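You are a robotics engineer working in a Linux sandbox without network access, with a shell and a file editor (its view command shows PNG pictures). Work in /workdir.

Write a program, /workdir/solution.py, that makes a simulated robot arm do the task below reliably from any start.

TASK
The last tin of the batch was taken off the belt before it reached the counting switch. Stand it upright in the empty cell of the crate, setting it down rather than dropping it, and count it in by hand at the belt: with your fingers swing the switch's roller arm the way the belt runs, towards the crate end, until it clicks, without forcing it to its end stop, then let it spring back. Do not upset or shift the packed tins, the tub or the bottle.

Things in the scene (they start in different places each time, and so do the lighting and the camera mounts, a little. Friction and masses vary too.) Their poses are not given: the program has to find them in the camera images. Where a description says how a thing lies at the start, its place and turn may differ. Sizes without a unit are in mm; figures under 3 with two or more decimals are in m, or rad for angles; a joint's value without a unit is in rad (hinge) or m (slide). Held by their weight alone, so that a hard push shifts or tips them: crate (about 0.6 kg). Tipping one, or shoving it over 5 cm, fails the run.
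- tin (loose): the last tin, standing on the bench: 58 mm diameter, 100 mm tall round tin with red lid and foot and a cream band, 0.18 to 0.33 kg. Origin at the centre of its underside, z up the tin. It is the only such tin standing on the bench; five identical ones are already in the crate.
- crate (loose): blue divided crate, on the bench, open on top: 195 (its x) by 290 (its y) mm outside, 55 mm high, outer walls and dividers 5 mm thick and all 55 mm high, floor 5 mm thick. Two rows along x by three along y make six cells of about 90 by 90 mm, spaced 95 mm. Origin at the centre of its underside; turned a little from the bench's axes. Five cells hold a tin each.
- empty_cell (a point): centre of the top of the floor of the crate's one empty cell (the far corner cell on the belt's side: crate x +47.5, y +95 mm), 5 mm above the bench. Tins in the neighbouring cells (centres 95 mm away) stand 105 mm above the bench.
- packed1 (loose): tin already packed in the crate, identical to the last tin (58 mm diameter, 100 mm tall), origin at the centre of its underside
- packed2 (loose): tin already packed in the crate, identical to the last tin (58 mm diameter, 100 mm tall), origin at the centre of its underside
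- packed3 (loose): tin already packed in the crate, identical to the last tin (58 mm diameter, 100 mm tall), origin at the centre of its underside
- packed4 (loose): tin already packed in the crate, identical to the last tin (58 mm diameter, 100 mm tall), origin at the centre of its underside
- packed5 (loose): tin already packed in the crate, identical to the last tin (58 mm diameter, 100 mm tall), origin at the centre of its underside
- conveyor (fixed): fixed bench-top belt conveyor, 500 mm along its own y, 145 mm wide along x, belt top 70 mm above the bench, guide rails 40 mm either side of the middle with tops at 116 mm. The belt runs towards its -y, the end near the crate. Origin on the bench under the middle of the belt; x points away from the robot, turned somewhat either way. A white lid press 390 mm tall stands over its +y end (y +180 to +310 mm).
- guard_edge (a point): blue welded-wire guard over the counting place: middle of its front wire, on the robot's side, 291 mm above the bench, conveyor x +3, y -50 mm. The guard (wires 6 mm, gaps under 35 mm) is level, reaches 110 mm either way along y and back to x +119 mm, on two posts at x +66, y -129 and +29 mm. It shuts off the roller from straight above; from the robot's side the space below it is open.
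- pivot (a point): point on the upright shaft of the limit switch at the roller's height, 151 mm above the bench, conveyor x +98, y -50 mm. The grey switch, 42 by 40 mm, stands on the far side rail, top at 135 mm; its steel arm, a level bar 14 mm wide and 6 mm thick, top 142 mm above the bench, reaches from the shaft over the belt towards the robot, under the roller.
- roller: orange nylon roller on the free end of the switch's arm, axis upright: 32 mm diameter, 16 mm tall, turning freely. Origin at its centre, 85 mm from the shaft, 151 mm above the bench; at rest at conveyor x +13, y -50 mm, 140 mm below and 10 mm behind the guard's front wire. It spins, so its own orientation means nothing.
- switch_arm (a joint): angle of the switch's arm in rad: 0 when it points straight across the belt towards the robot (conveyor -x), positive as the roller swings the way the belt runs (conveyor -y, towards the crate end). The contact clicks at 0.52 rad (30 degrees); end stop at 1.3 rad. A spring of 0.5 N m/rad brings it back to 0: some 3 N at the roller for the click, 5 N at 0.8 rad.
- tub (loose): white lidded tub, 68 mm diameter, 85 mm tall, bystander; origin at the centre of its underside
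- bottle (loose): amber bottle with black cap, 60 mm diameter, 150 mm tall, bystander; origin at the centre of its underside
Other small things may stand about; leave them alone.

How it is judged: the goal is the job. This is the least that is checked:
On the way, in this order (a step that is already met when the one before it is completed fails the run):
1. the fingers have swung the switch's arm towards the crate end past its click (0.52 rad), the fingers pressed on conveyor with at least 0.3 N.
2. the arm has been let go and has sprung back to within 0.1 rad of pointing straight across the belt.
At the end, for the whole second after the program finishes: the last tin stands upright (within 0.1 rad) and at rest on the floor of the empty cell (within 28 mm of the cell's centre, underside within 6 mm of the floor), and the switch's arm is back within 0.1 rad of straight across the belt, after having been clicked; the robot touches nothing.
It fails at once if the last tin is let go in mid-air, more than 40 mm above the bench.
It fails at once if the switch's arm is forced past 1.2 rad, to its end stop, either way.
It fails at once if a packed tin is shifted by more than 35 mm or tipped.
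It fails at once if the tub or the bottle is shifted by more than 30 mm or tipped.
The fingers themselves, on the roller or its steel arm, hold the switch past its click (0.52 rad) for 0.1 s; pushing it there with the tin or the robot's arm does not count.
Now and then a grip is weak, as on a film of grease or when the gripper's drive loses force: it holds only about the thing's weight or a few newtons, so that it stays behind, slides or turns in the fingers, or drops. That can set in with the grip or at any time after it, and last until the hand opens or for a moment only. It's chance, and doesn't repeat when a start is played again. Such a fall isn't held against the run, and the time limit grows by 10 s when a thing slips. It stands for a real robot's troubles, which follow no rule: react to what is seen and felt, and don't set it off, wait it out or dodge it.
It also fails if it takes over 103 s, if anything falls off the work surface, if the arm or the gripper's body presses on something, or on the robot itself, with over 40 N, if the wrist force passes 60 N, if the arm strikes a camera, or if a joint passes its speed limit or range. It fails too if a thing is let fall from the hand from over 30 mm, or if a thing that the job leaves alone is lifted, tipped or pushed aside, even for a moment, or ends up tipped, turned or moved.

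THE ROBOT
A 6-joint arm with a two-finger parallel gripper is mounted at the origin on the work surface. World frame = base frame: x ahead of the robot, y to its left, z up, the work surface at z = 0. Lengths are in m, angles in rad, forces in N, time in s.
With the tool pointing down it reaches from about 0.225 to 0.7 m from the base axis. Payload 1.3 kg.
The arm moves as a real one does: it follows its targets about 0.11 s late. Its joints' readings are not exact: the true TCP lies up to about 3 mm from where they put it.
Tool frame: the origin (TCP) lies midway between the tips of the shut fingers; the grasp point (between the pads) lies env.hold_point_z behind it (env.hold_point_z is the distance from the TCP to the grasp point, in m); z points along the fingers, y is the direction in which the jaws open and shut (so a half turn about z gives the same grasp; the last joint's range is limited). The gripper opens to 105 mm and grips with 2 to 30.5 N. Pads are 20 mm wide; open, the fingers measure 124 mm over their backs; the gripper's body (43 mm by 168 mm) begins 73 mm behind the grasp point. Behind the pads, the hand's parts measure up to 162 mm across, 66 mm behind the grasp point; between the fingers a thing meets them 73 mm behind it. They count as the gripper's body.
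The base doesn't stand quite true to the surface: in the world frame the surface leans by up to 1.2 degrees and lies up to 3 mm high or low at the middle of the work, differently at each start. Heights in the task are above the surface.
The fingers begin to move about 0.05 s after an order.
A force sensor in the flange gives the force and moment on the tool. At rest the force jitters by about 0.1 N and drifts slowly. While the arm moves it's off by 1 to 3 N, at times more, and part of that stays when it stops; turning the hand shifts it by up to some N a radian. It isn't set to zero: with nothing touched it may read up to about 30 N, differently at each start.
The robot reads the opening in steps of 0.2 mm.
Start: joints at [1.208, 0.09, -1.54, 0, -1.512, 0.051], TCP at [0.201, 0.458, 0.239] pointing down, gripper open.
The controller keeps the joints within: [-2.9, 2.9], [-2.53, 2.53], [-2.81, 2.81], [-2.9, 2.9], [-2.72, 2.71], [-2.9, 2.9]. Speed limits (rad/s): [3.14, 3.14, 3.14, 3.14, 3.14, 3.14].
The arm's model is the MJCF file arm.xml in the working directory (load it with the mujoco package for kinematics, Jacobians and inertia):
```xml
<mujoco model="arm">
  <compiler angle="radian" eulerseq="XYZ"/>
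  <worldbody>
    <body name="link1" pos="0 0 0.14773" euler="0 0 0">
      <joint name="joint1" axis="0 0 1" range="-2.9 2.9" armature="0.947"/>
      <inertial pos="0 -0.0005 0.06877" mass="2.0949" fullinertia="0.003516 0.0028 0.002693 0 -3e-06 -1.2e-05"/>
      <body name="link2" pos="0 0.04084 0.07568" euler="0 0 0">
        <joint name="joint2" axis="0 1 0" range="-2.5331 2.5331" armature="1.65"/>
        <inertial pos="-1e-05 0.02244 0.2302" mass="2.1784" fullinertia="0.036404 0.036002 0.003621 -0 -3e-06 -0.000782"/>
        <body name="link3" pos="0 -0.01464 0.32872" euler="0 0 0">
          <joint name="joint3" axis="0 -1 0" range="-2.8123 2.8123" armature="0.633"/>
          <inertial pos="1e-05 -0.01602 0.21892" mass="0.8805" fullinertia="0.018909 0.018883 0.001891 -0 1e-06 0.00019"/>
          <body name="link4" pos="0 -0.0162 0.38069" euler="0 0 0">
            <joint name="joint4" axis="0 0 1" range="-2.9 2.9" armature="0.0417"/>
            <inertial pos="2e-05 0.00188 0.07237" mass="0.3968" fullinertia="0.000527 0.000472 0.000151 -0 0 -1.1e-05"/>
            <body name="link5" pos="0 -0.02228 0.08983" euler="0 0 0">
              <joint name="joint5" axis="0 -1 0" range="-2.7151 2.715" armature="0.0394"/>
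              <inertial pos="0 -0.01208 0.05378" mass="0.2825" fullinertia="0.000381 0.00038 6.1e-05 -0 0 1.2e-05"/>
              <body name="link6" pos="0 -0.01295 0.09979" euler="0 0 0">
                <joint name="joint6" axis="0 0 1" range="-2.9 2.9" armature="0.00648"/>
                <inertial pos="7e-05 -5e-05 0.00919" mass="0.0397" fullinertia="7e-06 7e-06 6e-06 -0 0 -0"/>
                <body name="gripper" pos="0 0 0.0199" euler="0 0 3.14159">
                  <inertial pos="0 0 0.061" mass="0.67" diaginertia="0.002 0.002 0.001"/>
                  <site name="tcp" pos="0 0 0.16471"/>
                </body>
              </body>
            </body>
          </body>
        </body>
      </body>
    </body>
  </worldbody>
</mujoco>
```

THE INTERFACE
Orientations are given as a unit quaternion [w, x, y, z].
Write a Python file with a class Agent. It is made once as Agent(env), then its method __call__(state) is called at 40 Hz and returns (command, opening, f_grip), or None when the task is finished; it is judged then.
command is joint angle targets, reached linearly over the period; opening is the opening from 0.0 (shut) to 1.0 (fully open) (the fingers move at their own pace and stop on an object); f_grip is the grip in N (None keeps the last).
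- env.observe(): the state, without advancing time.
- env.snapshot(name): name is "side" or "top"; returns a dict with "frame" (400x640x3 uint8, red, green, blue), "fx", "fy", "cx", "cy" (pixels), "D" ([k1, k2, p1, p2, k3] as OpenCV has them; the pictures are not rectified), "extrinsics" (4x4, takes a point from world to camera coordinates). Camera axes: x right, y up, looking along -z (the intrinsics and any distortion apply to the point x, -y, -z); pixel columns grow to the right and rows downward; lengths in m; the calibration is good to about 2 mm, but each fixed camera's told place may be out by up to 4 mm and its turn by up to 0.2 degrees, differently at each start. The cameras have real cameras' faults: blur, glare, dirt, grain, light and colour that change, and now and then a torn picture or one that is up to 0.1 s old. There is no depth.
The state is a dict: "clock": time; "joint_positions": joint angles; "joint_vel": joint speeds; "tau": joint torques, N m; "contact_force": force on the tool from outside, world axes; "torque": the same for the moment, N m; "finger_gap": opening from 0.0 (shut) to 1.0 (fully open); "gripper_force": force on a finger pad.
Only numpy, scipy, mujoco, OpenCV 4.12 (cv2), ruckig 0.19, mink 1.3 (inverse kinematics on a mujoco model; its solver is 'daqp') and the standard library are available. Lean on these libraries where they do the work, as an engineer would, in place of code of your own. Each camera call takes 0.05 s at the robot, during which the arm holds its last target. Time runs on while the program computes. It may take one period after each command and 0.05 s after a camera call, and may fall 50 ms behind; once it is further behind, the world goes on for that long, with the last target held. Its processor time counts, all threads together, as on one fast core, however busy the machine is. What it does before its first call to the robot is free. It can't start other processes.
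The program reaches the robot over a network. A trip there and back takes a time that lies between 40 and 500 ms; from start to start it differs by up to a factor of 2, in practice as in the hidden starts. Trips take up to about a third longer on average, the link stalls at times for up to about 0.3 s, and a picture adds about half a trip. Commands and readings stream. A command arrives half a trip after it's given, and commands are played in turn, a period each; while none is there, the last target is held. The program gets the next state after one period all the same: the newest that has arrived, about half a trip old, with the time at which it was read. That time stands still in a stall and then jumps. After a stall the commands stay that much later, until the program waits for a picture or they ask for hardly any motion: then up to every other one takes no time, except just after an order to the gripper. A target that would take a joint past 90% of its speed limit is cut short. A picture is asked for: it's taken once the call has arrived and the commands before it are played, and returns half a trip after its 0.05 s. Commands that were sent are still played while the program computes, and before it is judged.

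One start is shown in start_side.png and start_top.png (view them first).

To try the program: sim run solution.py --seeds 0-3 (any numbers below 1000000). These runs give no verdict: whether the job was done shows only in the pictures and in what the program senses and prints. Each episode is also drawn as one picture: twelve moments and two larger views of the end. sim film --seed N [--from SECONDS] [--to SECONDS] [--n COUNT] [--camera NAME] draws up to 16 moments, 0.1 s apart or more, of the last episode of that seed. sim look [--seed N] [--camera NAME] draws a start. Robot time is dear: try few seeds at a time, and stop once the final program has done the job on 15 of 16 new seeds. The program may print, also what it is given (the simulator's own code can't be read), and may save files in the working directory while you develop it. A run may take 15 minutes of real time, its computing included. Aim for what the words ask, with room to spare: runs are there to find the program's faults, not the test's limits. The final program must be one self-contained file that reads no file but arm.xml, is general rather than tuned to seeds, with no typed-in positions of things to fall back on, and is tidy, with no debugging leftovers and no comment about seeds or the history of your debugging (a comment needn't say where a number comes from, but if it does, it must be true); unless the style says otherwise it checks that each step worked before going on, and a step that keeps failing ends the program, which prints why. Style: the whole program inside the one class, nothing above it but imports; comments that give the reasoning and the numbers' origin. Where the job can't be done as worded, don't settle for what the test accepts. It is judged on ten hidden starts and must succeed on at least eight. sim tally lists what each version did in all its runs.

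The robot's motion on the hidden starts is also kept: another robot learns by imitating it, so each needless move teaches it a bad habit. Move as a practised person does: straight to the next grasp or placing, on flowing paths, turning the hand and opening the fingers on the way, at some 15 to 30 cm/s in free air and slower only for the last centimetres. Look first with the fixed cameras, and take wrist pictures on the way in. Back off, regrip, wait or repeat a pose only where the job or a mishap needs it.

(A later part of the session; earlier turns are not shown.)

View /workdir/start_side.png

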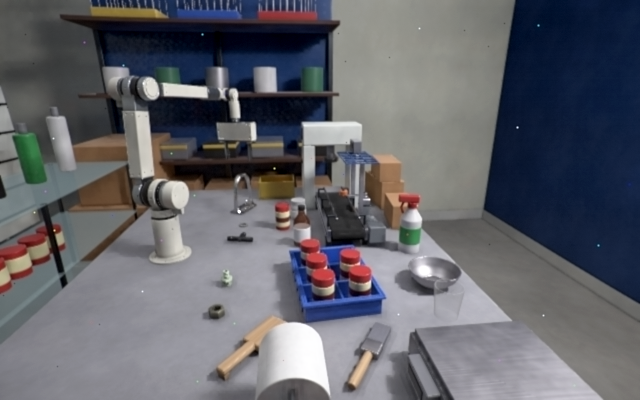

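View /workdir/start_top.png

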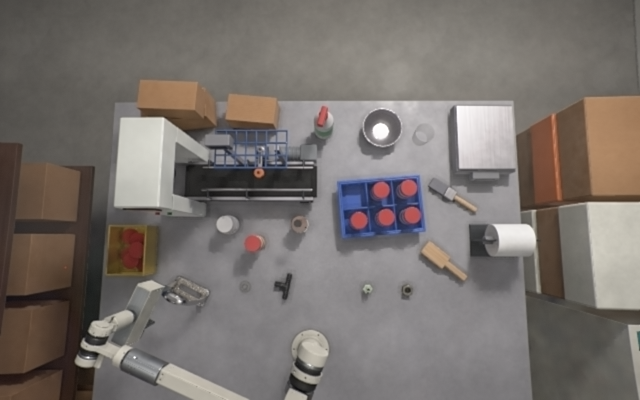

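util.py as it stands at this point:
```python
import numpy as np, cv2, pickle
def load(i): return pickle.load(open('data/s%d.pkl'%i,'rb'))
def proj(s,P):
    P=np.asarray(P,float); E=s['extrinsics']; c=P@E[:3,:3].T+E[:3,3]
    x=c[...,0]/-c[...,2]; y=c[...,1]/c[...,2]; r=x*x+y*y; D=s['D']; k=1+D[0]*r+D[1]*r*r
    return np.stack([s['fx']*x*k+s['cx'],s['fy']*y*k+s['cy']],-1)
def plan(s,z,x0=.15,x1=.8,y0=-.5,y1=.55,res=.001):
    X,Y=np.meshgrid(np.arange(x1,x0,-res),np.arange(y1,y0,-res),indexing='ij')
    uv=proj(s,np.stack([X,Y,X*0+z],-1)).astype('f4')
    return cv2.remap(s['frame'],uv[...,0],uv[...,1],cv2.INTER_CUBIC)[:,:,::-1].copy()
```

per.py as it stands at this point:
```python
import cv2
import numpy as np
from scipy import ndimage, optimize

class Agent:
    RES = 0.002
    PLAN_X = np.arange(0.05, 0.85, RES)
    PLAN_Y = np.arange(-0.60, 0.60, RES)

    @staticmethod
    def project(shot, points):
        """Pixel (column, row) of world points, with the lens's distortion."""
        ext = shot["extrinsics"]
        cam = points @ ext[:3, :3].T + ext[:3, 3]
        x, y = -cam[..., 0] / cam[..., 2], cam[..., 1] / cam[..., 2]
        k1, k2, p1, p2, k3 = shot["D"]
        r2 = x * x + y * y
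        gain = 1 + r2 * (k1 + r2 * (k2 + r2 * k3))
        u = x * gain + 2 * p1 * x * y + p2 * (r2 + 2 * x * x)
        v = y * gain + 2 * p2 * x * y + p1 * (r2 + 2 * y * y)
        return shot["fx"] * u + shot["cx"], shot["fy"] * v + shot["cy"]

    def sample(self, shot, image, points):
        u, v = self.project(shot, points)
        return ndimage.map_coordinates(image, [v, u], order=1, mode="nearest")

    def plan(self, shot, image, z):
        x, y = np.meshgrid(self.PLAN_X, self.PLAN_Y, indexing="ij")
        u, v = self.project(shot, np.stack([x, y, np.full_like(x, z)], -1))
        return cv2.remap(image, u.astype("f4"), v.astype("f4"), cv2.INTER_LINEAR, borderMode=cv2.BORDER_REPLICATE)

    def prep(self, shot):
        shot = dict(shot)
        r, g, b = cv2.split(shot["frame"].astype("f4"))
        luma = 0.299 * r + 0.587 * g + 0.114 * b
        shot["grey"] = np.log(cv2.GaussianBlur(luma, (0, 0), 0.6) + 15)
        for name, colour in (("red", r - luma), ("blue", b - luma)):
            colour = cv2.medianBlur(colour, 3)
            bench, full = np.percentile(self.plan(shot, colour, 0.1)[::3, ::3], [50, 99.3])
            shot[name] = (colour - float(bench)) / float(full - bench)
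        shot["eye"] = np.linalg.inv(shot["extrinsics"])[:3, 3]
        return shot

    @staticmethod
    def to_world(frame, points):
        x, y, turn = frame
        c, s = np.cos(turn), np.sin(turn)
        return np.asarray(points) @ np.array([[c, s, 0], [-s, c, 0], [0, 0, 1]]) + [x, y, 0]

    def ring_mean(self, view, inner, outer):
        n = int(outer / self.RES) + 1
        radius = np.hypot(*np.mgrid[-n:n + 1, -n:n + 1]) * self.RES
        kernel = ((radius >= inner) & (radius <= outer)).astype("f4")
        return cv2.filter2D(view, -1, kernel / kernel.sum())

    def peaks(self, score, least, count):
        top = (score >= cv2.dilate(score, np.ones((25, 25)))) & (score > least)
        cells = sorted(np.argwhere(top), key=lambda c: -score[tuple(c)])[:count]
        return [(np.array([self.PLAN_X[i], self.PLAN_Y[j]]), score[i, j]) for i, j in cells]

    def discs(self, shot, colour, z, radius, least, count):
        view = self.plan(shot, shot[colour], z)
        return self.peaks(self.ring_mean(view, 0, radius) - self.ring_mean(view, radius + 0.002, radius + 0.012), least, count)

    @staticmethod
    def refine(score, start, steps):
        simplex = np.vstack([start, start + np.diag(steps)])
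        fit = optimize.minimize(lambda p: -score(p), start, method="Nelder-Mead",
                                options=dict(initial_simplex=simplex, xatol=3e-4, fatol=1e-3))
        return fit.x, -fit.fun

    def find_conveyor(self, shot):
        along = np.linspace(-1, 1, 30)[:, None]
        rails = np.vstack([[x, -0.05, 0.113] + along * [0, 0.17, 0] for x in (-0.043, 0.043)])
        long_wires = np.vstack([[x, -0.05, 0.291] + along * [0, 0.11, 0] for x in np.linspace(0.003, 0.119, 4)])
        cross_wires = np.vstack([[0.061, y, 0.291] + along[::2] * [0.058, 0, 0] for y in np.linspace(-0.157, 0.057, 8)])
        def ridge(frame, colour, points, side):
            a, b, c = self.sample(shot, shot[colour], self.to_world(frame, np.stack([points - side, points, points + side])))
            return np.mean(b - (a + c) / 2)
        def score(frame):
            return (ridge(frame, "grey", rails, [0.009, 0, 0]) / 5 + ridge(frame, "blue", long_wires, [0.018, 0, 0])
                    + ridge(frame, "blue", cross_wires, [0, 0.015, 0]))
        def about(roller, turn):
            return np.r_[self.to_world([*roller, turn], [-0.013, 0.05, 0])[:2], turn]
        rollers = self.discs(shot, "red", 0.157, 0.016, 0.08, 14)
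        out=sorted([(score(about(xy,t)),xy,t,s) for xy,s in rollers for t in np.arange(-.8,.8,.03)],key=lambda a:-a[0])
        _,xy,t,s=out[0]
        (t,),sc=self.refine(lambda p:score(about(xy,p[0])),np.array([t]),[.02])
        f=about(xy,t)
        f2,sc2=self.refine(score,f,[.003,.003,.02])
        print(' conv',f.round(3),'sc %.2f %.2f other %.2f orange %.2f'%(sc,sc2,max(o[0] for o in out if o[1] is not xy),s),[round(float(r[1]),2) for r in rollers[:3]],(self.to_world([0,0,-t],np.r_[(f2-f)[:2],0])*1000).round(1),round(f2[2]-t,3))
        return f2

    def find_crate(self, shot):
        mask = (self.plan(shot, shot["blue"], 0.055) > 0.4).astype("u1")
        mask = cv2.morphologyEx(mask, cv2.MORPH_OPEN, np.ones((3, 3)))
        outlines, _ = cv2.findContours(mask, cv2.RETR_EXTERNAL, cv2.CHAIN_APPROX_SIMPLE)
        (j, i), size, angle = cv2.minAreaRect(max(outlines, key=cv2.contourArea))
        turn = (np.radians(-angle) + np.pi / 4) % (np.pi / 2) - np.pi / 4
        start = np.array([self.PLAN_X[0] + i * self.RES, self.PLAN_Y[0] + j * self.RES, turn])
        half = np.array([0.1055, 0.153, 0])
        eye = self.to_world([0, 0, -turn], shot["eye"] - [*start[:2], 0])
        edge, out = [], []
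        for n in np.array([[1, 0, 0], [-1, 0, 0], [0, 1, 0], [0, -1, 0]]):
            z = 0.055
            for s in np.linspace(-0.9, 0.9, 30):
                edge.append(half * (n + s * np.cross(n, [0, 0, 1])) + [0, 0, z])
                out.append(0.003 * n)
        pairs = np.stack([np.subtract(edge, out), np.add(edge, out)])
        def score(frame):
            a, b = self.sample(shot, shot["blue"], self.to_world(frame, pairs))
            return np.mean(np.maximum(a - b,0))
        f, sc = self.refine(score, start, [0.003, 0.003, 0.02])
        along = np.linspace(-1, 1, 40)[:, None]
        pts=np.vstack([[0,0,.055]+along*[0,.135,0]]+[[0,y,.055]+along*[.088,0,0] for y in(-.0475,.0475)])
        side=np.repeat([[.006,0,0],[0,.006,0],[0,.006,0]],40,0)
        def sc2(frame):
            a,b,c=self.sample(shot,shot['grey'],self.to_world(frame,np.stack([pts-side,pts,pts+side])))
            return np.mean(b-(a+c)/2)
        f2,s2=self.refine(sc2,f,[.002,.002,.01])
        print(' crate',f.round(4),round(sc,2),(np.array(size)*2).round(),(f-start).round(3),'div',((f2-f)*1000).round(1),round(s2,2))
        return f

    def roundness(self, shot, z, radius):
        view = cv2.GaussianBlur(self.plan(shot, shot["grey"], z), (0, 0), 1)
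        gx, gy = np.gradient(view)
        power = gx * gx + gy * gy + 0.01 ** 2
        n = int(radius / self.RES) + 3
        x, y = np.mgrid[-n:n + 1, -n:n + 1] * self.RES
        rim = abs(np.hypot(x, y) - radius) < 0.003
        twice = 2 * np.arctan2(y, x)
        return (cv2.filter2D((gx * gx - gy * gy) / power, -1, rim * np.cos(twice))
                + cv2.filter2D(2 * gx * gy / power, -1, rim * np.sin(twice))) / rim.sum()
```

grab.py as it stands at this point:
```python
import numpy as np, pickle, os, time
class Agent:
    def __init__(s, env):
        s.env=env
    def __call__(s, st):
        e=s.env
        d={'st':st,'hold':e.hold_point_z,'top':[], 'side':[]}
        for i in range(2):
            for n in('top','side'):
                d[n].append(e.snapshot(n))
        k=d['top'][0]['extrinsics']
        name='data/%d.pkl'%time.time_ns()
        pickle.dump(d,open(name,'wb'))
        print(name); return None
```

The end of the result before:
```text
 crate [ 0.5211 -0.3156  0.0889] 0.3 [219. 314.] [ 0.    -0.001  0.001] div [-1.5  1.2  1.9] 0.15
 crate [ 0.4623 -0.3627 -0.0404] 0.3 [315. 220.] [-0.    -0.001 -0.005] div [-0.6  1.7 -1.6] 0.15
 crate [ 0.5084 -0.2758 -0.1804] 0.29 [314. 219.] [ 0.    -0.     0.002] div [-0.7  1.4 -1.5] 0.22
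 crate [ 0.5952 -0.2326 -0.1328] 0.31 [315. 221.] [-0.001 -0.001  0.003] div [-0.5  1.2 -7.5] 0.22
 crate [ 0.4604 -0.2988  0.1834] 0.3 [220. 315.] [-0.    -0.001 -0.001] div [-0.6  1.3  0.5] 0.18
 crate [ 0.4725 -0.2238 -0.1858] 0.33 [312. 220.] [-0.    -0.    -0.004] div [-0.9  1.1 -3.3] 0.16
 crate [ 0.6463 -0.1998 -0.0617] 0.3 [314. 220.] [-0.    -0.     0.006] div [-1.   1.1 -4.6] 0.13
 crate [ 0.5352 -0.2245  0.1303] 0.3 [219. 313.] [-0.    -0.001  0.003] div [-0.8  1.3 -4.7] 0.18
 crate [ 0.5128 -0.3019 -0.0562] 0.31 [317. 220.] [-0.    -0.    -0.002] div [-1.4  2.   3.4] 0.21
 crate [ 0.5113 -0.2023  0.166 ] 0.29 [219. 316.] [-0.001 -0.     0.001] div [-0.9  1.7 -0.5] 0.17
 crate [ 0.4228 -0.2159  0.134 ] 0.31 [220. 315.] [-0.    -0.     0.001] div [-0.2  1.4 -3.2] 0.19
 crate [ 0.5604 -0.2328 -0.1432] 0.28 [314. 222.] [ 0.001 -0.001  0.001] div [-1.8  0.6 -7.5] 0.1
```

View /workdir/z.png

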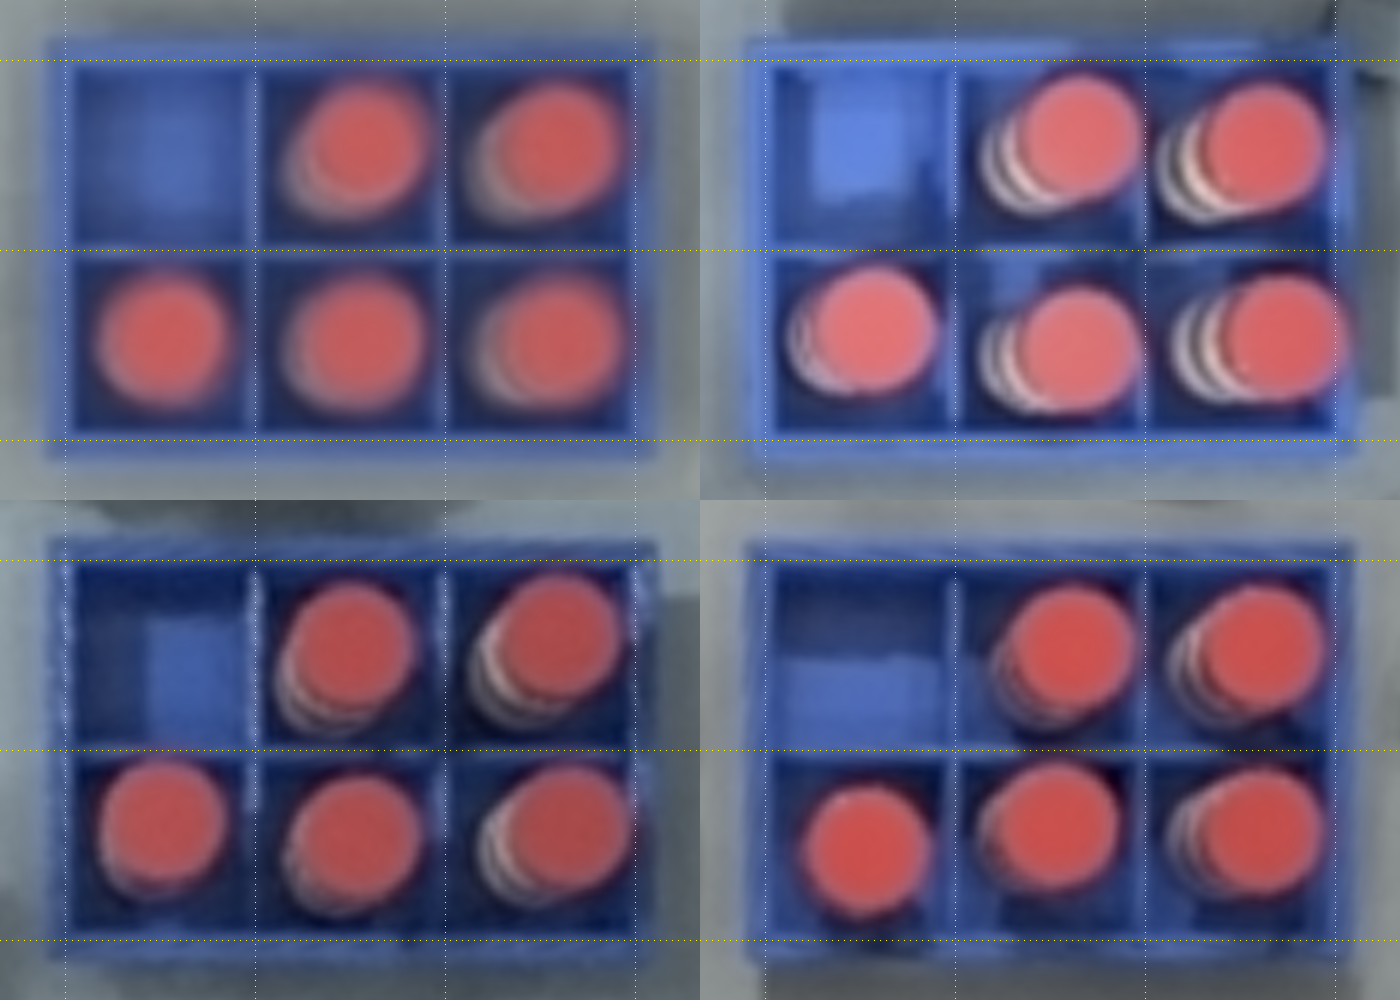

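```bash
cd /workdir; cat > solution.py <<'E'
import itertools

import cv2
import mink
import mujoco
import numpy as np
from scipy import ndimage, optimize
from scipy.spatial.transform import Rotation


class Agent:
    """Packs the last tin into the crate, then clicks the counting switch with the fingers.

    Everything is found in the top camera, at the heights the task gives.  The job is a
    generator that yields one command a period.  Lengths are in m, angles in rad.

    A *frame* is (x, y, turn) on the bench.  A *pose* of the hand is (x, y, z, yaw, lean x,
    lean y, gap): the TCP; the turn of the downward-pointing hand about the vertical; a level
    rotation vector that then leans it; and the gap between the fingers.  Poses can be
    interpolated linearly, so that the hand turns and opens while it travels.
    """

    class Failed(Exception):
        """A step cannot be completed; the message says why."""

    PERIOD = 1 / 40
    FULL_GAP = 0.105
    GRIP = 20.0                 # N; six times the heaviest tin's weight

    # Sizes from the task.
    TIN_RADIUS, TIN_HEIGHT = 0.029, 0.100
    EMPTY_CELL = (0.0475, 0.095, 0.005)         # in the crate's frame
    PIVOT = np.array([0.098, -0.050, 0.151])    # in the conveyor's frame
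    SWITCH_ARM, ROLLER_RADIUS = 0.085, 0.016
    CLICK = 0.52

    # Held this high, the tin hangs upright and the fingertips stay above the crate's walls.
    HOLD_HEIGHT = 0.070
    # The roller moves 42 mm along the belt to the click and 79 mm to the forbidden 1.2 rad;
    # this angle is at 58 mm, about midway.
    SWING = 0.75
    # Leaning this far, the gripper's body passes in front of the guard and above the bottle.
    SWITCH_LEAN = np.radians(40)

    FAST, NEAR, FEEL = 0.28, 0.10, 0.015        # m/s: free air, close to things, feeling for contact
    MARGIN = 0.025              # room wanted round the hand; camera and arm errors add up to 10 mm
    HEIGHT_DOUBT = 0.012        # the bench's lean of 1.2 degrees over 0.45 m, plus the arm's 3 mm

    # Pictures are resampled to plans of the bench on this grid, which covers the arm's reach.
    RES = 0.002
    PLAN_X = np.arange(0.05, 0.85, RES)
    PLAN_Y = np.arange(-0.62, 0.62, RES)

    def __init__(self, env):
        self.env = env
        self.arm = mink.Configuration(mujoco.MjModel.from_xml_path("arm.xml"))
        self.reach = mink.FrameTask("tcp", "site", position_cost=1.0, orientation_cost=0.3)
        self.limits = [mink.ConfigurationLimit(self.arm.model, min_distance_from_limits=0.05)]
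        self.state = self.joints = self.pose = None
        self.conveyor = self.crate = None
        self.boxes, self.cylinders = [], []
        self.steps = self.job()

    def __call__(self, state):
        self.state = state
        try:
            return next(self.steps, None)
        except self.Failed as reason:
            print(f"Stopped: {reason}")
            return None

    # ------------------------------------------------------------------ the job

    def job(self):
        self.joints = np.array(self.state["joint_positions"])
        self.pose = self.measured_pose()
        tin = self.survey()
        yield from self.pack(tin)
        yield from self.count()
        print("Done: the tin stands in its cell and has been counted.")

    def pack(self, tin):
        cell = self.to_world(self.crate, self.EMPTY_CELL)
        for _ in range(4):
            if (yield from self.pick(tin)) and (yield from self.place(cell)):
                return
            tin = yield from self.look_again()
        raise self.Failed("the tin was not packed in four tries")

    def look_again(self):
        bearing = np.arctan2(self.pose[1], self.pose[0])
        yaw = bearing + np.pi * round((self.pose[3] - bearing) / np.pi)
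        yaw = np.clip(yaw, bearing - 2.4, bearing + 2.4)
        yield from self.follow(self.route(np.array([.24 * np.cos(bearing), .24 * np.sin(bearing), .25, yaw, 0, 0, .09])))
        tin = self.find_tin(self.picture())
        return tin

    def pick(self, tin):
        """Takes the standing tin from above; True if it is between the fingers."""
        # 16 mm of room on either side of the tin, for the camera's and the arm's errors.
        grasp = self.best_yaw([*tin, self.HOLD_HEIGHT - self.env.hold_point_z], 0.090, [self.pose[3]])
        above = self.raised(grasp, 0.055)
        yield from self.follow(self.route(above, then=[(grasp, self.NEAR)]))
        yield from self.fingers(0.0)
        return self.holding()

    def place(self, spot):
        """Carries the tin over, lowers it until the floor bears it and lets go; True if so."""
        seat = self.best_yaw(spot + [0, 0, self.HOLD_HEIGHT - self.env.hold_point_z], 0.080,
                             [self.pose[3], self.conveyor[2]])
        seat[6] = 0.0
        path = self.route(self.raised(seat, 0.075), laden=True,
                          then=[(self.raised(seat, self.HEIGHT_DOUBT), self.NEAR),
                                (self.raised(seat, -1.5 * self.HEIGHT_DOUBT), self.FEEL)])
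        forces = []

        def landed():
            forces.append(self.state["contact_force"][2])
            near = np.linalg.norm(self.pose[:2] - seat[:2]) < 0.005
            return near and forces[-1] - np.median(forces[-30:]) > 4.0

        stopped = yield from self.follow(path, until=lambda: landed() or not self.holding())
        if not self.holding():
            print("The tin slipped out of the fingers.")
            return False
        if not stopped:
            raise self.Failed("no floor was felt under the tin")
        height = self.measured_pose()[2] - seat[2]
        print('landed', height, self.state['clock'])
        yield from self.fingers(0.080)
        return True

    def count(self):
        """Swings the roller past the click with the back of the shut fingers, then lets it return."""
        beside = self.switch_pose(0.0, spare=0.015)
        outside = beside.copy()
        outside[:3] -= 0.07 * self.rotation(beside).apply([0, 0, 1])
        arc = [(self.switch_pose(a), self.NEAR) for a in np.linspace(0, self.SWING, 5)]
        clear = self.raised(self.pose, 0.065)
        yield from self.follow(self.route(outside, first=[(clear, 0.2)], then=[(beside, 1.3 * self.NEAR)] + arc))
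        aim = self.SWING
        for tries_left in (2, 1, 0):
            yield from self.wait(0.1)
            angle = self.switch_angle()
            print('angle', angle, self.state['clock'])
            if angle > self.CLICK + 0.08:
                break
            if angle < 0.25 or not tries_left:
                raise self.Failed(f"the switch's arm only swung to {angle:.2f} rad")
            aim += min(self.SWING - angle, 0.2)
            yield from self.follow(self.path([(self.switch_pose(aim), self.NEAR)]))
        yield from self.follow(self.path(arc[-2::-1] + [(self.switch_pose(0.0, spare=0.008), self.NEAR), (outside, 0.2)]))
        angle = self.switch_angle()
        print('angle', angle, self.state['clock'])
        if abs(angle) > 0.1:
            raise self.Failed(f"the switch's arm stays at {angle:.2f} rad")

    def switch_pose(self, angle, spare=0.0):
        """The pose in which the shut fingers hold the arm at this angle, or stand `spare` off."""
        # The tips go 11 mm below the roller's middle, which leaves 24 mm to the rails;
        # a finger is (124 - 105) / 2 mm thick.
        depth = 0.011
        tip = self.roller(angle) + [depth * np.tan(self.SWITCH_LEAN) - 0.003, self.ROLLER_RADIUS + 0.0095 + spare, -depth]
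        turn = self.conveyor[2]
        lean = self.SWITCH_LEAN * np.array([np.sin(turn), -np.cos(turn)])
        return np.r_[self.to_world(self.conveyor, tip), turn, lean, 0.0]

    def roller(self, angle):
        """The roller's centre in the conveyor's frame."""
        return self.PIVOT - self.SWITCH_ARM * np.array([np.cos(angle), np.sin(angle), 0])

    # ------------------------------------------------------------------ seeing

    def picture(self):
        """A top picture, with its brightness and its red and blue colour differences added.

        The differences are little disturbed by shadow and glare.  They are scaled so that
        the bench is 0 and the lids and the crate are about 1, whatever the light.
        """
        shot = dict(self.env.snapshot("top"))
        r, g, b = cv2.split(shot["frame"].astype("f4"))
        luma = 0.299 * r + 0.587 * g + 0.114 * b
        shot["grey"] = np.log(cv2.GaussianBlur(luma, (0, 0), 0.6) + 15)
        bench = self.grid(self.TIN_HEIGHT)[::4, ::4]
        for name, colour in (("red", r - luma), ("blue", b - luma)):
            colour = cv2.medianBlur(colour, 3)
            none, full = np.percentile(self.sample(shot, colour, bench), [50, 99.3]).tolist()
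            shot[name] = (colour - none) / max(full - none, 1.0)
        return shot

    def survey(self):
        """Finds everything and returns the tin's place; two pictures must agree, as one may be torn."""
        seen, trouble = [], "no two pictures agree"
        for _ in range(6):
            shot = self.picture()
            try:
                self.crate = self.find_crate(shot)
                self.conveyor = self.find_conveyor(shot)
                found = np.r_[self.crate, self.conveyor, self.find_tin(shot)]
            except self.Failed as reason:
                trouble = reason
                continue
            for earlier in seen:
                if np.all(abs(found - earlier) < [0.004, 0.004, 0.03] * 2 + [0.004] * 2):
                    self.crate, self.conveyor, tin = np.split((found + earlier) / 2, [3, 6])
                    self.map_obstacles(shot, tin)
                    return tin
            seen.append(found)
        raise self.Failed(trouble)

    def find_crate(self, shot):
        """The crate's frame: the rectangle round the largest blue patch at the height of its rim."""
        blue = (self.plan(shot, "blue", 0.055) > 0.4).astype("u1")
        blue = cv2.morphologyEx(blue, cv2.MORPH_OPEN, np.ones((3, 3)))
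        outlines, _ = cv2.findContours(blue, cv2.RETR_EXTERNAL, cv2.CHAIN_APPROX_SIMPLE)
        for outline in outlines:
            (column, row), size, angle = cv2.minAreaRect(outline)
            # With its lip and the colour's blur the crate measures 220 by 315 mm in the pictures.
            if np.allclose(np.sort(size) * self.RES, [0.220, 0.315], atol=0.018):
                turn = (np.pi / 4 - np.radians(angle)) % (np.pi / 2) - np.pi / 4
                return np.array([self.PLAN_X[0] + row * self.RES, self.PLAN_Y[0] + column * self.RES, turn])
        raise self.Failed("the crate is not to be seen")

    def find_conveyor(self, shot):
        """The conveyor's frame: the guard's blue wires and the bright rails, fitted round the roller."""
        along = np.linspace(-1, 1, 24)[:, None]
        rails = [[x, -0.05, 0.113] + along * [0, 0.17, 0] for x in (-0.043, 0.043)]
        long_wires = [[x, -0.05, 0.291] + along * [0, 0.11, 0] for x in np.linspace(0.003, 0.119, 4)]
        cross_wires = [[0.061, y, 0.291] + along[::2] * [0.058, 0, 0] for y in np.linspace(-0.157, 0.057, 8)]
        # Each line must stand out from what lies on both sides of it.
        lines = [(colour, weight, np.vstack(points) + np.outer([0, 1, -1], aside)[:, None])
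                 for colour, weight, points, aside in (("grey", 0.2, rails, [0.009, 0, 0]),
                                                       ("blue", 1.0, long_wires, [0.018, 0, 0]),
                                                       ("blue", 1.0, cross_wires, [0, 0.015, 0]))]

        def misfit(frame):
            return -sum(weight * self.sample(shot, shot[colour], self.to_world(frame, points)).mean(1) @ [1, -0.5, -0.5]
                        for colour, weight, points in lines)

        rollers = [xy for xy in self.peaks(self.discs(shot, "red", 0.157, self.ROLLER_RADIUS), 0.12)
                   if not self.in_crate(xy)][:6]
        guesses = [np.r_[self.to_world([*xy, turn], -self.roller(0))[:2], turn]
                   for xy in rollers for turn in np.arange(-0.7, 0.7, 0.05)]
        fits = [optimize.minimize(misfit, guess, method="Nelder-Mead", options=dict(
                    initial_simplex=guess + np.eye(4, 3) * [0.004, 0.004, 0.03], xatol=5e-4, fatol=1e-3))
                for guess in sorted(guesses, key=misfit)[:2]]
        best = min(fits, key=lambda fit: fit.fun, default=None)
        if best is None or best.fun > -0.22:        # the conveyor scores about 0.4, other things 0.1
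            raise self.Failed("the conveyor is not to be seen")
        return best.x

    def find_tin(self, shot):
        """The place of the one red lid within reach that is not in the crate."""
        roller = self.to_world(self.conveyor, self.roller(0))[:2]
        for xy in self.peaks(self.discs(shot, "red", self.TIN_HEIGHT - 0.002, self.TIN_RADIUS), 0.18):
            if self.on_open_bench(xy):
                return xy
        raise self.Failed("the tin is not to be seen")

    def map_obstacles(self, shot, tin):
        """Lists what the hand must keep clear of, as boxes and upright cylinders."""
        self.boxes = [
            (self.conveyor, [-0.073, -0.250, 0.0], [0.073, 0.250, 0.116]),      # belt and rails
            (self.conveyor, [-0.135, 0.180, 0.0], [0.135, 0.310, 0.390]),       # press, width as pictured
            (self.conveyor, [0.0, -0.160, 0.285], [0.122, 0.060, 0.315]),       # guard
            (self.conveyor, [0.056, -0.140, 0.0], [0.122, 0.040, 0.291]),       # posts and switch
            (self.conveyor, [0.073, -0.250, 0.0], [0.140, -0.130, 0.100]),      # motor, as pictured
            (self.crate, [-0.105, -0.153, 0.0], [0.105, 0.153, 0.055])]
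        # A packed tin may stand some 8 mm off the middle of its cell.
        cells = [(x, y, 0) for x in (-0.0475, 0.0475) for y in (-0.095, 0, 0.095)][:-1]
        self.cylinders = [(at[:2], self.TIN_RADIUS + 0.008, 0.105) for at in self.to_world(self.crate, cells)]
        # The bottle is a round amber shoulder with a round dark cap; the tub a round, pale lid.
        bottle = (self.circles(shot, 0.090, 0.030) + self.circles(shot, 0.150, 0.014)
                  + np.minimum(6 * self.discs(shot, "red", 0.100, 0.030), 0.4)
                  - np.clip(2 * self.discs(shot, "grey", 0.150, 0.013), -0.4, 0.4))
        tub = self.circles(shot, 0.085, 0.032) + np.clip(self.discs(shot, "grey", 0.085, 0.032), -0.2, 0.2)
        taken = [tin]
        for score, least, radius, height in ((bottle, 1.0, 0.030, 0.150), (tub, 0.45, 0.034, 0.085)):
            for xy in self.peaks(score, least):
                if self.on_open_bench(xy) and min(np.linalg.norm(xy - taken, axis=1)) > 0.06:
                    taken.append(xy)
                    self.cylinders.append((xy, radius, height))
                    break

    def switch_angle(self):
        """The arm's angle, from where along its arc the orange roller shows."""
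        angles = np.arange(-0.3, 1.3, 0.01)
        centres = self.to_world(self.conveyor, [self.roller(a) + [0, 0, 0.006] for a in angles])[:, None]
        for _ in range(3):
            shot = self.picture()
            orange = shot["red"] + 0.3 * shot["blue"]       # this mixture is blind to the guard's wires
            inside, outside = (self.sample(shot, orange, centres + self.ring(r)).mean(1) for r in (0.009, 0.028))
            if max(inside - outside) > 0.1:
                return angles[np.argmax(inside - outside)]
        raise self.Failed("the roller is not to be seen")

    def in_crate(self, xy):
        return np.all(abs(self.to_local(self.crate, [*xy, 0])[:2]) < [0.105, 0.153])

    def on_open_bench(self, xy):
        """Whether a place is within reach, short of the press, and off the conveyor and the crate."""
        x, y, _ = self.to_local(self.conveyor, [*xy, 0])
        return 0.2 < np.hypot(*xy) < 0.72 and y < 0.25 and (x < -0.08 or y < -0.26) and not self.in_crate(xy)

    @staticmethod
    def project(shot, points):
        """Pixel columns and rows of world points (OpenCV's lens model, on arrays of any shape)."""
        camera = points @ shot["extrinsics"][:3, :3].T + shot["extrinsics"][:3, 3]
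        x, y = -camera[..., 0] / camera[..., 2], camera[..., 1] / camera[..., 2]
        k1, k2, p1, p2, k3 = shot["D"]
        r2 = x * x + y * y
        gain = 1 + r2 * (k1 + r2 * (k2 + r2 * k3)) + 2 * (p1 * y + p2 * x)
        return (shot["fx"] * (x * gain + p2 * r2) + shot["cx"],
                shot["fy"] * (y * gain + p1 * r2) + shot["cy"])

    def sample(self, shot, image, points):
        """The image's values at a two-dimensional array of world points."""
        u, v = self.project(shot, points)
        return cv2.remap(image, u.astype("f4"), v.astype("f4"), cv2.INTER_LINEAR, borderMode=cv2.BORDER_REPLICATE)

    def grid(self, z):
        return np.stack(np.broadcast_arrays(self.PLAN_X[:, None], self.PLAN_Y, z), -1)

    def plan(self, shot, colour, z):
        """A view from straight above in which things at height z have their true place and size."""
        return self.sample(shot, shot[colour], self.grid(z))

    def offsets(self, radius):
        """Distance and bearing from the middle of a kernel that covers this radius."""
        n = int(radius / self.RES) + 1
        x, y = np.mgrid[-n:n + 1, -n:n + 1] * self.RES
        return np.hypot(x, y), np.arctan2(y, x)

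    def discs(self, shot, colour, z, radius):
        """A plan of how much a disc at each place exceeds the ring round it."""
        distance, _ = self.offsets(radius + 0.012)
        disc, ring = distance <= radius, abs(distance - radius - 0.007) <= 0.005
        return cv2.filter2D(self.plan(shot, colour, z), -1, disc / disc.sum() - ring / ring.sum())

    def circles(self, shot, z, radius):
        """A plan of how well the edges, however faint, follow a circle round each place (at best 1)."""
        gx, gy = np.gradient(cv2.GaussianBlur(self.plan(shot, "grey", z), (0, 0), 1))
        power = gx * gx + gy * gy + 1e-4
        distance, bearing = self.offsets(radius + 0.003)
        rim = abs(distance - radius) < 0.003
        return (cv2.filter2D((gx * gx - gy * gy) / power, -1, rim * np.cos(2 * bearing) / rim.sum())
                + cv2.filter2D(2 * gx * gy / power, -1, rim * np.sin(2 * bearing) / rim.sum()))

    def peaks(self, score, least):
        """The places of a plan's local maxima, the highest first."""
        rows, columns = np.nonzero((score >= cv2.dilate(score, np.ones((25, 25)))) & (score > least))
        return np.c_[self.PLAN_X[rows], self.PLAN_Y[columns]][np.argsort(-score[rows, columns])]

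    # ------------------------------------------------------------------ geometry and planning

    @staticmethod
    def to_world(frame, points):
        c, s = np.cos(frame[2]), np.sin(frame[2])
        return np.asarray(points) @ [[c, s, 0], [-s, c, 0], [0, 0, 1]] + [frame[0], frame[1], 0]

    @staticmethod
    def to_local(frame, points):
        c, s = np.cos(frame[2]), np.sin(frame[2])
        return (np.asarray(points) - [frame[0], frame[1], 0]) @ [[c, -s, 0], [s, c, 0], [0, 0, 1]]

    @staticmethod
    def ring(radius):
        bearing = np.linspace(0, 2 * np.pi, 12, endpoint=False)
        return radius * np.c_[np.cos(bearing), np.sin(bearing), 0 * bearing]

    @staticmethod
    def raised(pose, by):
        return pose + [0, 0, by, 0, 0, 0, 0]

    @staticmethod
    def rotation(pose):
        """The tool's orientation in one pose or in many."""
        lean = Rotation.from_rotvec(pose[..., [4, 5, 3]] * [1, 1, 0])
        yaw = Rotation.from_rotvec(pose[..., [4, 5, 3]] * [0, 0, 1])
        return lean * yaw * Rotation.from_rotvec([np.pi, 0, 0])

    def crowding(self, poses, laden=False):
        """Sum over poses and obstacles of the squared share of MARGIN that the hand intrudes into."""
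        # Balls (x, y, z, radius) in the tool frame: the fingers, the body's sides, the wrist.
        fingers = [(x, y, z, 0.006) for x in (-0.005, 0.005) for y in (-0.005, 0.005) for z in (-0.005, -0.03, -0.055)]
        body = [(x, y, z, 0.002) for x in (-0.021, 0.021) for y in np.linspace(-0.083, 0.083, 5)
                for z in np.linspace(-0.08, -0.163, 4)]
        wrist = [(0, 0, -0.2, 0.035), (0, 0, -0.24, 0.035), (0, 0, -0.285, 0.055)]
        balls = np.array(fingers + body + wrist)
        points = np.tile(balls[:, :3], (len(poses), 1, 1))
        gaps = np.maximum(poses[:, 6:], 2 * self.TIN_RADIUS * laden)
        points[:, :len(fingers), 1] += np.sign(balls[:len(fingers), 1]) * gaps / 2
        points = poses[:, None, :3] + points @ self.rotation(poses).as_matrix().transpose(0, 2, 1)
        radii = balls[:, 3]
        # The arm is straight when the wrist is 0.80 m from the shoulder (arm.xml).
        rooms = [0.80 - np.linalg.norm(points[:, -1] - [0, 0, 0.223], axis=1)]
        if laden:
            foot = self.ring(self.TIN_RADIUS) - [0, 0, self.HOLD_HEIGHT - self.env.hold_point_z]
            points = np.concatenate([points, poses[:, None, :3] + foot], 1)
            radii = np.r_[radii, np.zeros(len(foot))]
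        beyond = []
        for frame, low, high in self.boxes:
            local = self.to_local(frame, points)
            beyond.append(np.maximum(low - local, local - high))
        for centre, radius, height in self.cylinders:
            beyond.append(np.stack([np.linalg.norm(points[..., :2] - centre, axis=-1) - radius,
                                    points[..., 2] - height], -1))
        for excess in beyond:
            distance = np.linalg.norm(np.maximum(excess, 0), axis=-1) + np.minimum(excess.max(-1), 0)
            rooms.append((distance - radii).min(1))
        return np.sum(np.maximum(1 - np.array(rooms) / self.MARGIN, 0) ** 2)

    def best_yaw(self, point, gap, liked):
        """The downward pose at a point with most room on the way down, near the liked yaws."""
        def cost(pose):
            shaft = np.array([self.raised(pose, by) for by in (0, 0.04, 0.08, 0.12)])
            return 4 * self.crowding(shaft) + 0.1 * np.sum((pose[3] - np.array(liked)) ** 2)

        # The last joint is at 0 when the yaw equals the point's bearing, and may turn 2.9 either way.
        yaws = np.arctan2(point[1], point[0]) + np.arange(-2.1, 2.11, 0.15)
        return min((np.r_[point, yaw, 0, 0, gap] for yaw in yaws), key=cost)

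    def path(self, legs):
        """A pose for each period along (pose, speed) legs.

        Smoothing over 0.6 s rounds the corners and gives a soft start and stop.
        """
        poses = np.array([self.pose] + [pose for pose, _ in legs])
        steps = np.diff(poses, axis=0)
        travel = np.linalg.norm(steps[:, :3], axis=1) / [speed for _, speed in legs]
        turning = np.linalg.norm(steps[:, 3:6], axis=1) / 1.4       # rad/s, under half the joints' limit
        times = np.r_[0, np.cumsum(np.maximum(travel, turning) + 1e-6)]
        window = np.hanning(25)
        clock = np.arange(-0.275, times[-1] + 0.3, self.PERIOD)
        sharp = np.stack([np.interp(clock, times, column) for column in poses.T], 1)
        return ndimage.convolve1d(sharp, window / window.sum(), axis=0, mode="nearest")

    def route(self, goal, first=(), then=(), laden=False):
        """The quickest roomy path up, across and down to the goal, between the legs `first` and `then`.

        The crossing may start and end at several heights and bow out towards the robot.
        """
        start = first[-1][0] if first else self.pose
        share = np.linspace(0, 1, 9)[:, None]
        middle = (start + goal)[:2] / 2
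        inward = -middle / np.linalg.norm(middle)
        # From 30 mm above the tins to 45 mm above the bottle, for the fingertips or the tin's foot.
        levels = np.array([0.135, 0.165, 0.195]) + laden * (self.HOLD_HEIGHT - self.env.hold_point_z)
        paths = []
        for up, down, bow in itertools.product(np.unique(np.maximum(levels, start[2])),
                                               np.unique(np.maximum(levels, goal[2])), (0, 0.035, 0.07)):
            across = start + share * (goal - start)
            across[:, :2] += 4 * share * (1 - share) * bow * inward
            across[:, 2:3] = up + share * (down - up)
            paths.append(self.path([*first, *((pose, self.FAST) for pose in across), *then]))
        return min(paths, key=lambda path: len(path) * self.PERIOD + 2 * self.crowding(path[::5], laden))

    # ------------------------------------------------------------------ moving and feeling

    def measured_pose(self):
        self.arm.update(self.state["joint_positions"])
        tcp = self.arm.get_transform_frame_to_world("tcp", "site")
        axes = tcp.rotation().as_matrix()
        lean = Rotation.align_vectors(axes[:, 2], [0, 0, -1])[0]
        x, y, _ = lean.inv().apply(axes[:, 0])
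        return np.r_[tcp.translation(), np.arctan2(y, x), lean.as_rotvec()[:2], self.gap()]

    def gap(self):
        return self.state["finger_gap"] * self.FULL_GAP

    def holding(self):
        return abs(self.gap() - 2 * self.TIN_RADIUS) < 0.008

    def command(self, pose):
        """The command for a pose; from the last one, three steps of inverse kinematics suffice."""
        self.arm.update(self.joints)
        turn = mink.SO3.from_matrix(self.rotation(pose).as_matrix())
        self.reach.set_target(mink.SE3.from_rotation_and_translation(turn, pose[:3]))
        for _ in range(3):
            step = mink.solve_ik(self.arm, [self.reach], 1.0, "daqp", damping=1e-4, limits=self.limits)
            self.arm.integrate_inplace(step, 1.0)
        if np.linalg.norm(self.reach.compute_error(self.arm)[:3]) > 0.01:
            raise self.Failed("the path leaves the arm's reach")
        self.joints, self.pose = self.arm.q, pose
        return self.joints.copy(), float(np.clip(pose[6] / self.FULL_GAP, 0, 1)), self.GRIP

    def follow(self, path, until=lambda: False):
        """Plays a path; when `until` comes true, brakes along it and returns True."""
        for i, pose in enumerate(path):
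            if until():
                speed = np.linalg.norm(pose[:3] - self.pose[:3]) / self.PERIOD
                rates = np.linspace(1, 0, int(speed / 1.2 / self.PERIOD) + 1)[1:]     # 1.2 m/s^2
                for at in i - 1 + np.cumsum(rates):
                    yield self.command(np.array([np.interp(at, range(len(path)), column) for column in path.T]))
                return True
            yield self.command(pose)
        return False

    def wait(self, seconds):
        for _ in range(round(seconds / self.PERIOD)):
            yield self.command(self.pose)

    def fingers(self, gap):
        """Orders a gap and waits until the fingers are there or have stopped on something."""
        pose = np.r_[self.pose[:6], gap]
        closing = gap < self.gap()
        for _ in range(round(3.0 / self.PERIOD)):
            yield self.command(pose)
            if abs(self.gap() - gap) < 0.012 or (closing and self.holding() and self.state["gripper_force"] > 0.5 * self.GRIP):
                return
        if not closing:
            raise self.Failed("the fingers do not open")
E
cat > tail.py <<'E'

Base = Agent
class Agent(Base):
    def __init__(s, env):
        s.log=[]; s.shots=[]; super().__init__(env)
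    def picture(s,*a):
        p=super().picture(*a); s.shots.append({k:v for k,v in p.items() if k not in('red','blue','grey')}); return p
    def __call__(s, st):
        import pickle,time
        o=super().__call__(st)
        s.log.append((st,None if s.pose is None else s.pose.copy(),o))
        if not hasattr(s,'name'): s.name='data/%d.pkl'%time.time_ns(); print(s.name)
        if o is None:
            pickle.dump(dict(log=s.log,top=s.shots,crate=s.crate,conv=s.conveyor,cyl=s.cylinders),open(s.name,'wb'))
        return o
E
cat > go.sh <<'E'
cat solution.py tail.py $2 > dev.py; sim run dev.py --seeds $1 > out.txt; python - <<'P'
import re,os
t=open('out.txt').read()
for s,n in re.findall(r'seed (\d+):.*?(data/\d+\.pkl)',t,re.S):
    if os.path.exists(n): os.rename(n,'data/r%s.pkl'%s)
P
grep -v 'pkl\|printed' out.txt
E
cat > off.py <<'E'
# kinematic dry run on saved pictures
import sys,time
from util import *
import solution
np.set_printoptions(precision=3,suppress=True,linewidth=200)
class Env:
    hold_point_z=.0115
    def __init__(s,d): s.d=d; s.k=0
    def snapshot(s,n): s.k+=1; return s.d[n][s.k%2]
ims=[]
for i in range(12):
    d=load(i); A=solution.Agent(Env(d)); st=dict(d['st']); it=iter([.75,0]); A.switch_angle=lambda *a:next(it); Q=[];P=[];T=[]
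    while True:
        t=time.process_time(); o=A(st); T.append(time.process_time()-t)
        if o is None: break
        st=dict(st); st['clock']+=.025; st['joint_positions']=o[0]; st['finger_gap']=max(o[1],.058/.105); st['gripper_force']=20*(o[1]<.5)
        st['contact_force']=np.array([0,0,10.*(A.pose[2]<.0635 and A.in_crate(A.pose[:2]))]); Q.append(o[0]);P.append(A.pose)
    Q=np.array(Q);P=np.array(P)
    print(i,'T',round(st['clock'],1),'vmax',abs(np.diff(Q,axis=0)).max(0)*40,'q5',Q[:,4].max().round(2),'cpu',np.sort(T)[-5:])
    im=plan(d['top'][0],.1); px=lambda p:(int((.55-p[1])*1000),int((.8-p[0])*1000))
    for c,r,h in A.cylinders: cv2.circle(im,px(c),int(r*1000),(0,255,0) if h<.14 else (0,255,255),2)
    for p in P[::2]: cv2.circle(im,px(p),2,(255,int(p[2]*900),255),-1)
    for k in np.nonzero(abs(np.diff(P[:,6]))>.03)[0]:
        p=P[k]; a=np.array([-np.sin(p[3]),np.cos(p[3])])*.084; cv2.line(im,px(p[:2]+a),px(p[:2]-a),(255,255,0),3)
    ims.append(cv2.resize(im,None,fx=.6,fy=.6,interpolation=cv2.INTER_AREA))
cv2.imwrite('z.png',np.vstack([np.hstack(ims[i:i+3]) for i in range(0,12,3)]))
E
python off.py | grep -v 'angle\|landed\|Done'
```

View /workdir/z.png

```text
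0 T 13.3 vmax [0.717 0.735 0.852 0.692 0.582 1.313] q5 -0.45 cpu [0.001 0.001 0.043 0.109 0.328]
1 T 13.9 vmax [0.709 0.654 0.703 0.566 0.6   1.305] q5 -0.7 cpu [0.001 0.001 0.049 0.124 0.334]
2 T 12.8 vmax [0.756 0.931 1.022 0.809 0.607 1.593] q5 -0.53 cpu [0.001 0.001 0.039 0.118 0.332]
3 T 12.5 vmax [0.69  0.997 1.229 0.822 0.625 1.513] q5 -0.46 cpu [0.001 0.001 0.04  0.122 0.322]
4 T 13.1 vmax [0.686 0.464 0.505 0.779 0.591 1.559] q5 -0.53 cpu [0.001 0.001 0.041 0.105 0.32 ]
5 T 12.9 vmax [0.691 0.649 0.665 0.858 0.589 1.5  ] q5 -0.46 cpu [0.001 0.001 0.042 0.131 0.332]
6 T 12.7 vmax [0.661 1.021 1.328 0.507 0.722 1.123] q5 -0.45 cpu [0.001 0.001 0.044 0.134 0.347]
7 T 12.7 vmax [0.706 0.737 0.898 0.809 0.577 1.767] q5 -0.6 cpu [0.001 0.001 0.046 0.116 0.342]
8 T 13.5 vmax [0.926 0.937 1.057 0.72  0.612 1.817] q5 -0.77 cpu [0.001 0.001 0.044 0.139 0.339]
9 T 12.5 vmax [0.725 0.636 0.637 0.67  0.612 1.755] q5 -0.73 cpu [0.001 0.001 0.044 0.13  0.332]
10 T 12.1 vmax [0.812 0.665 0.574 0.793 0.567 1.934] q5 -0.62 cpu [0.001 0.001 0.039 0.114 0.331]
11 T 12.6 vmax [0.699 0.764 0.89  0.921 0.682 1.713] q5 -0.46 cpu [0.001 0.001 0.045 0.132 0.322]
```

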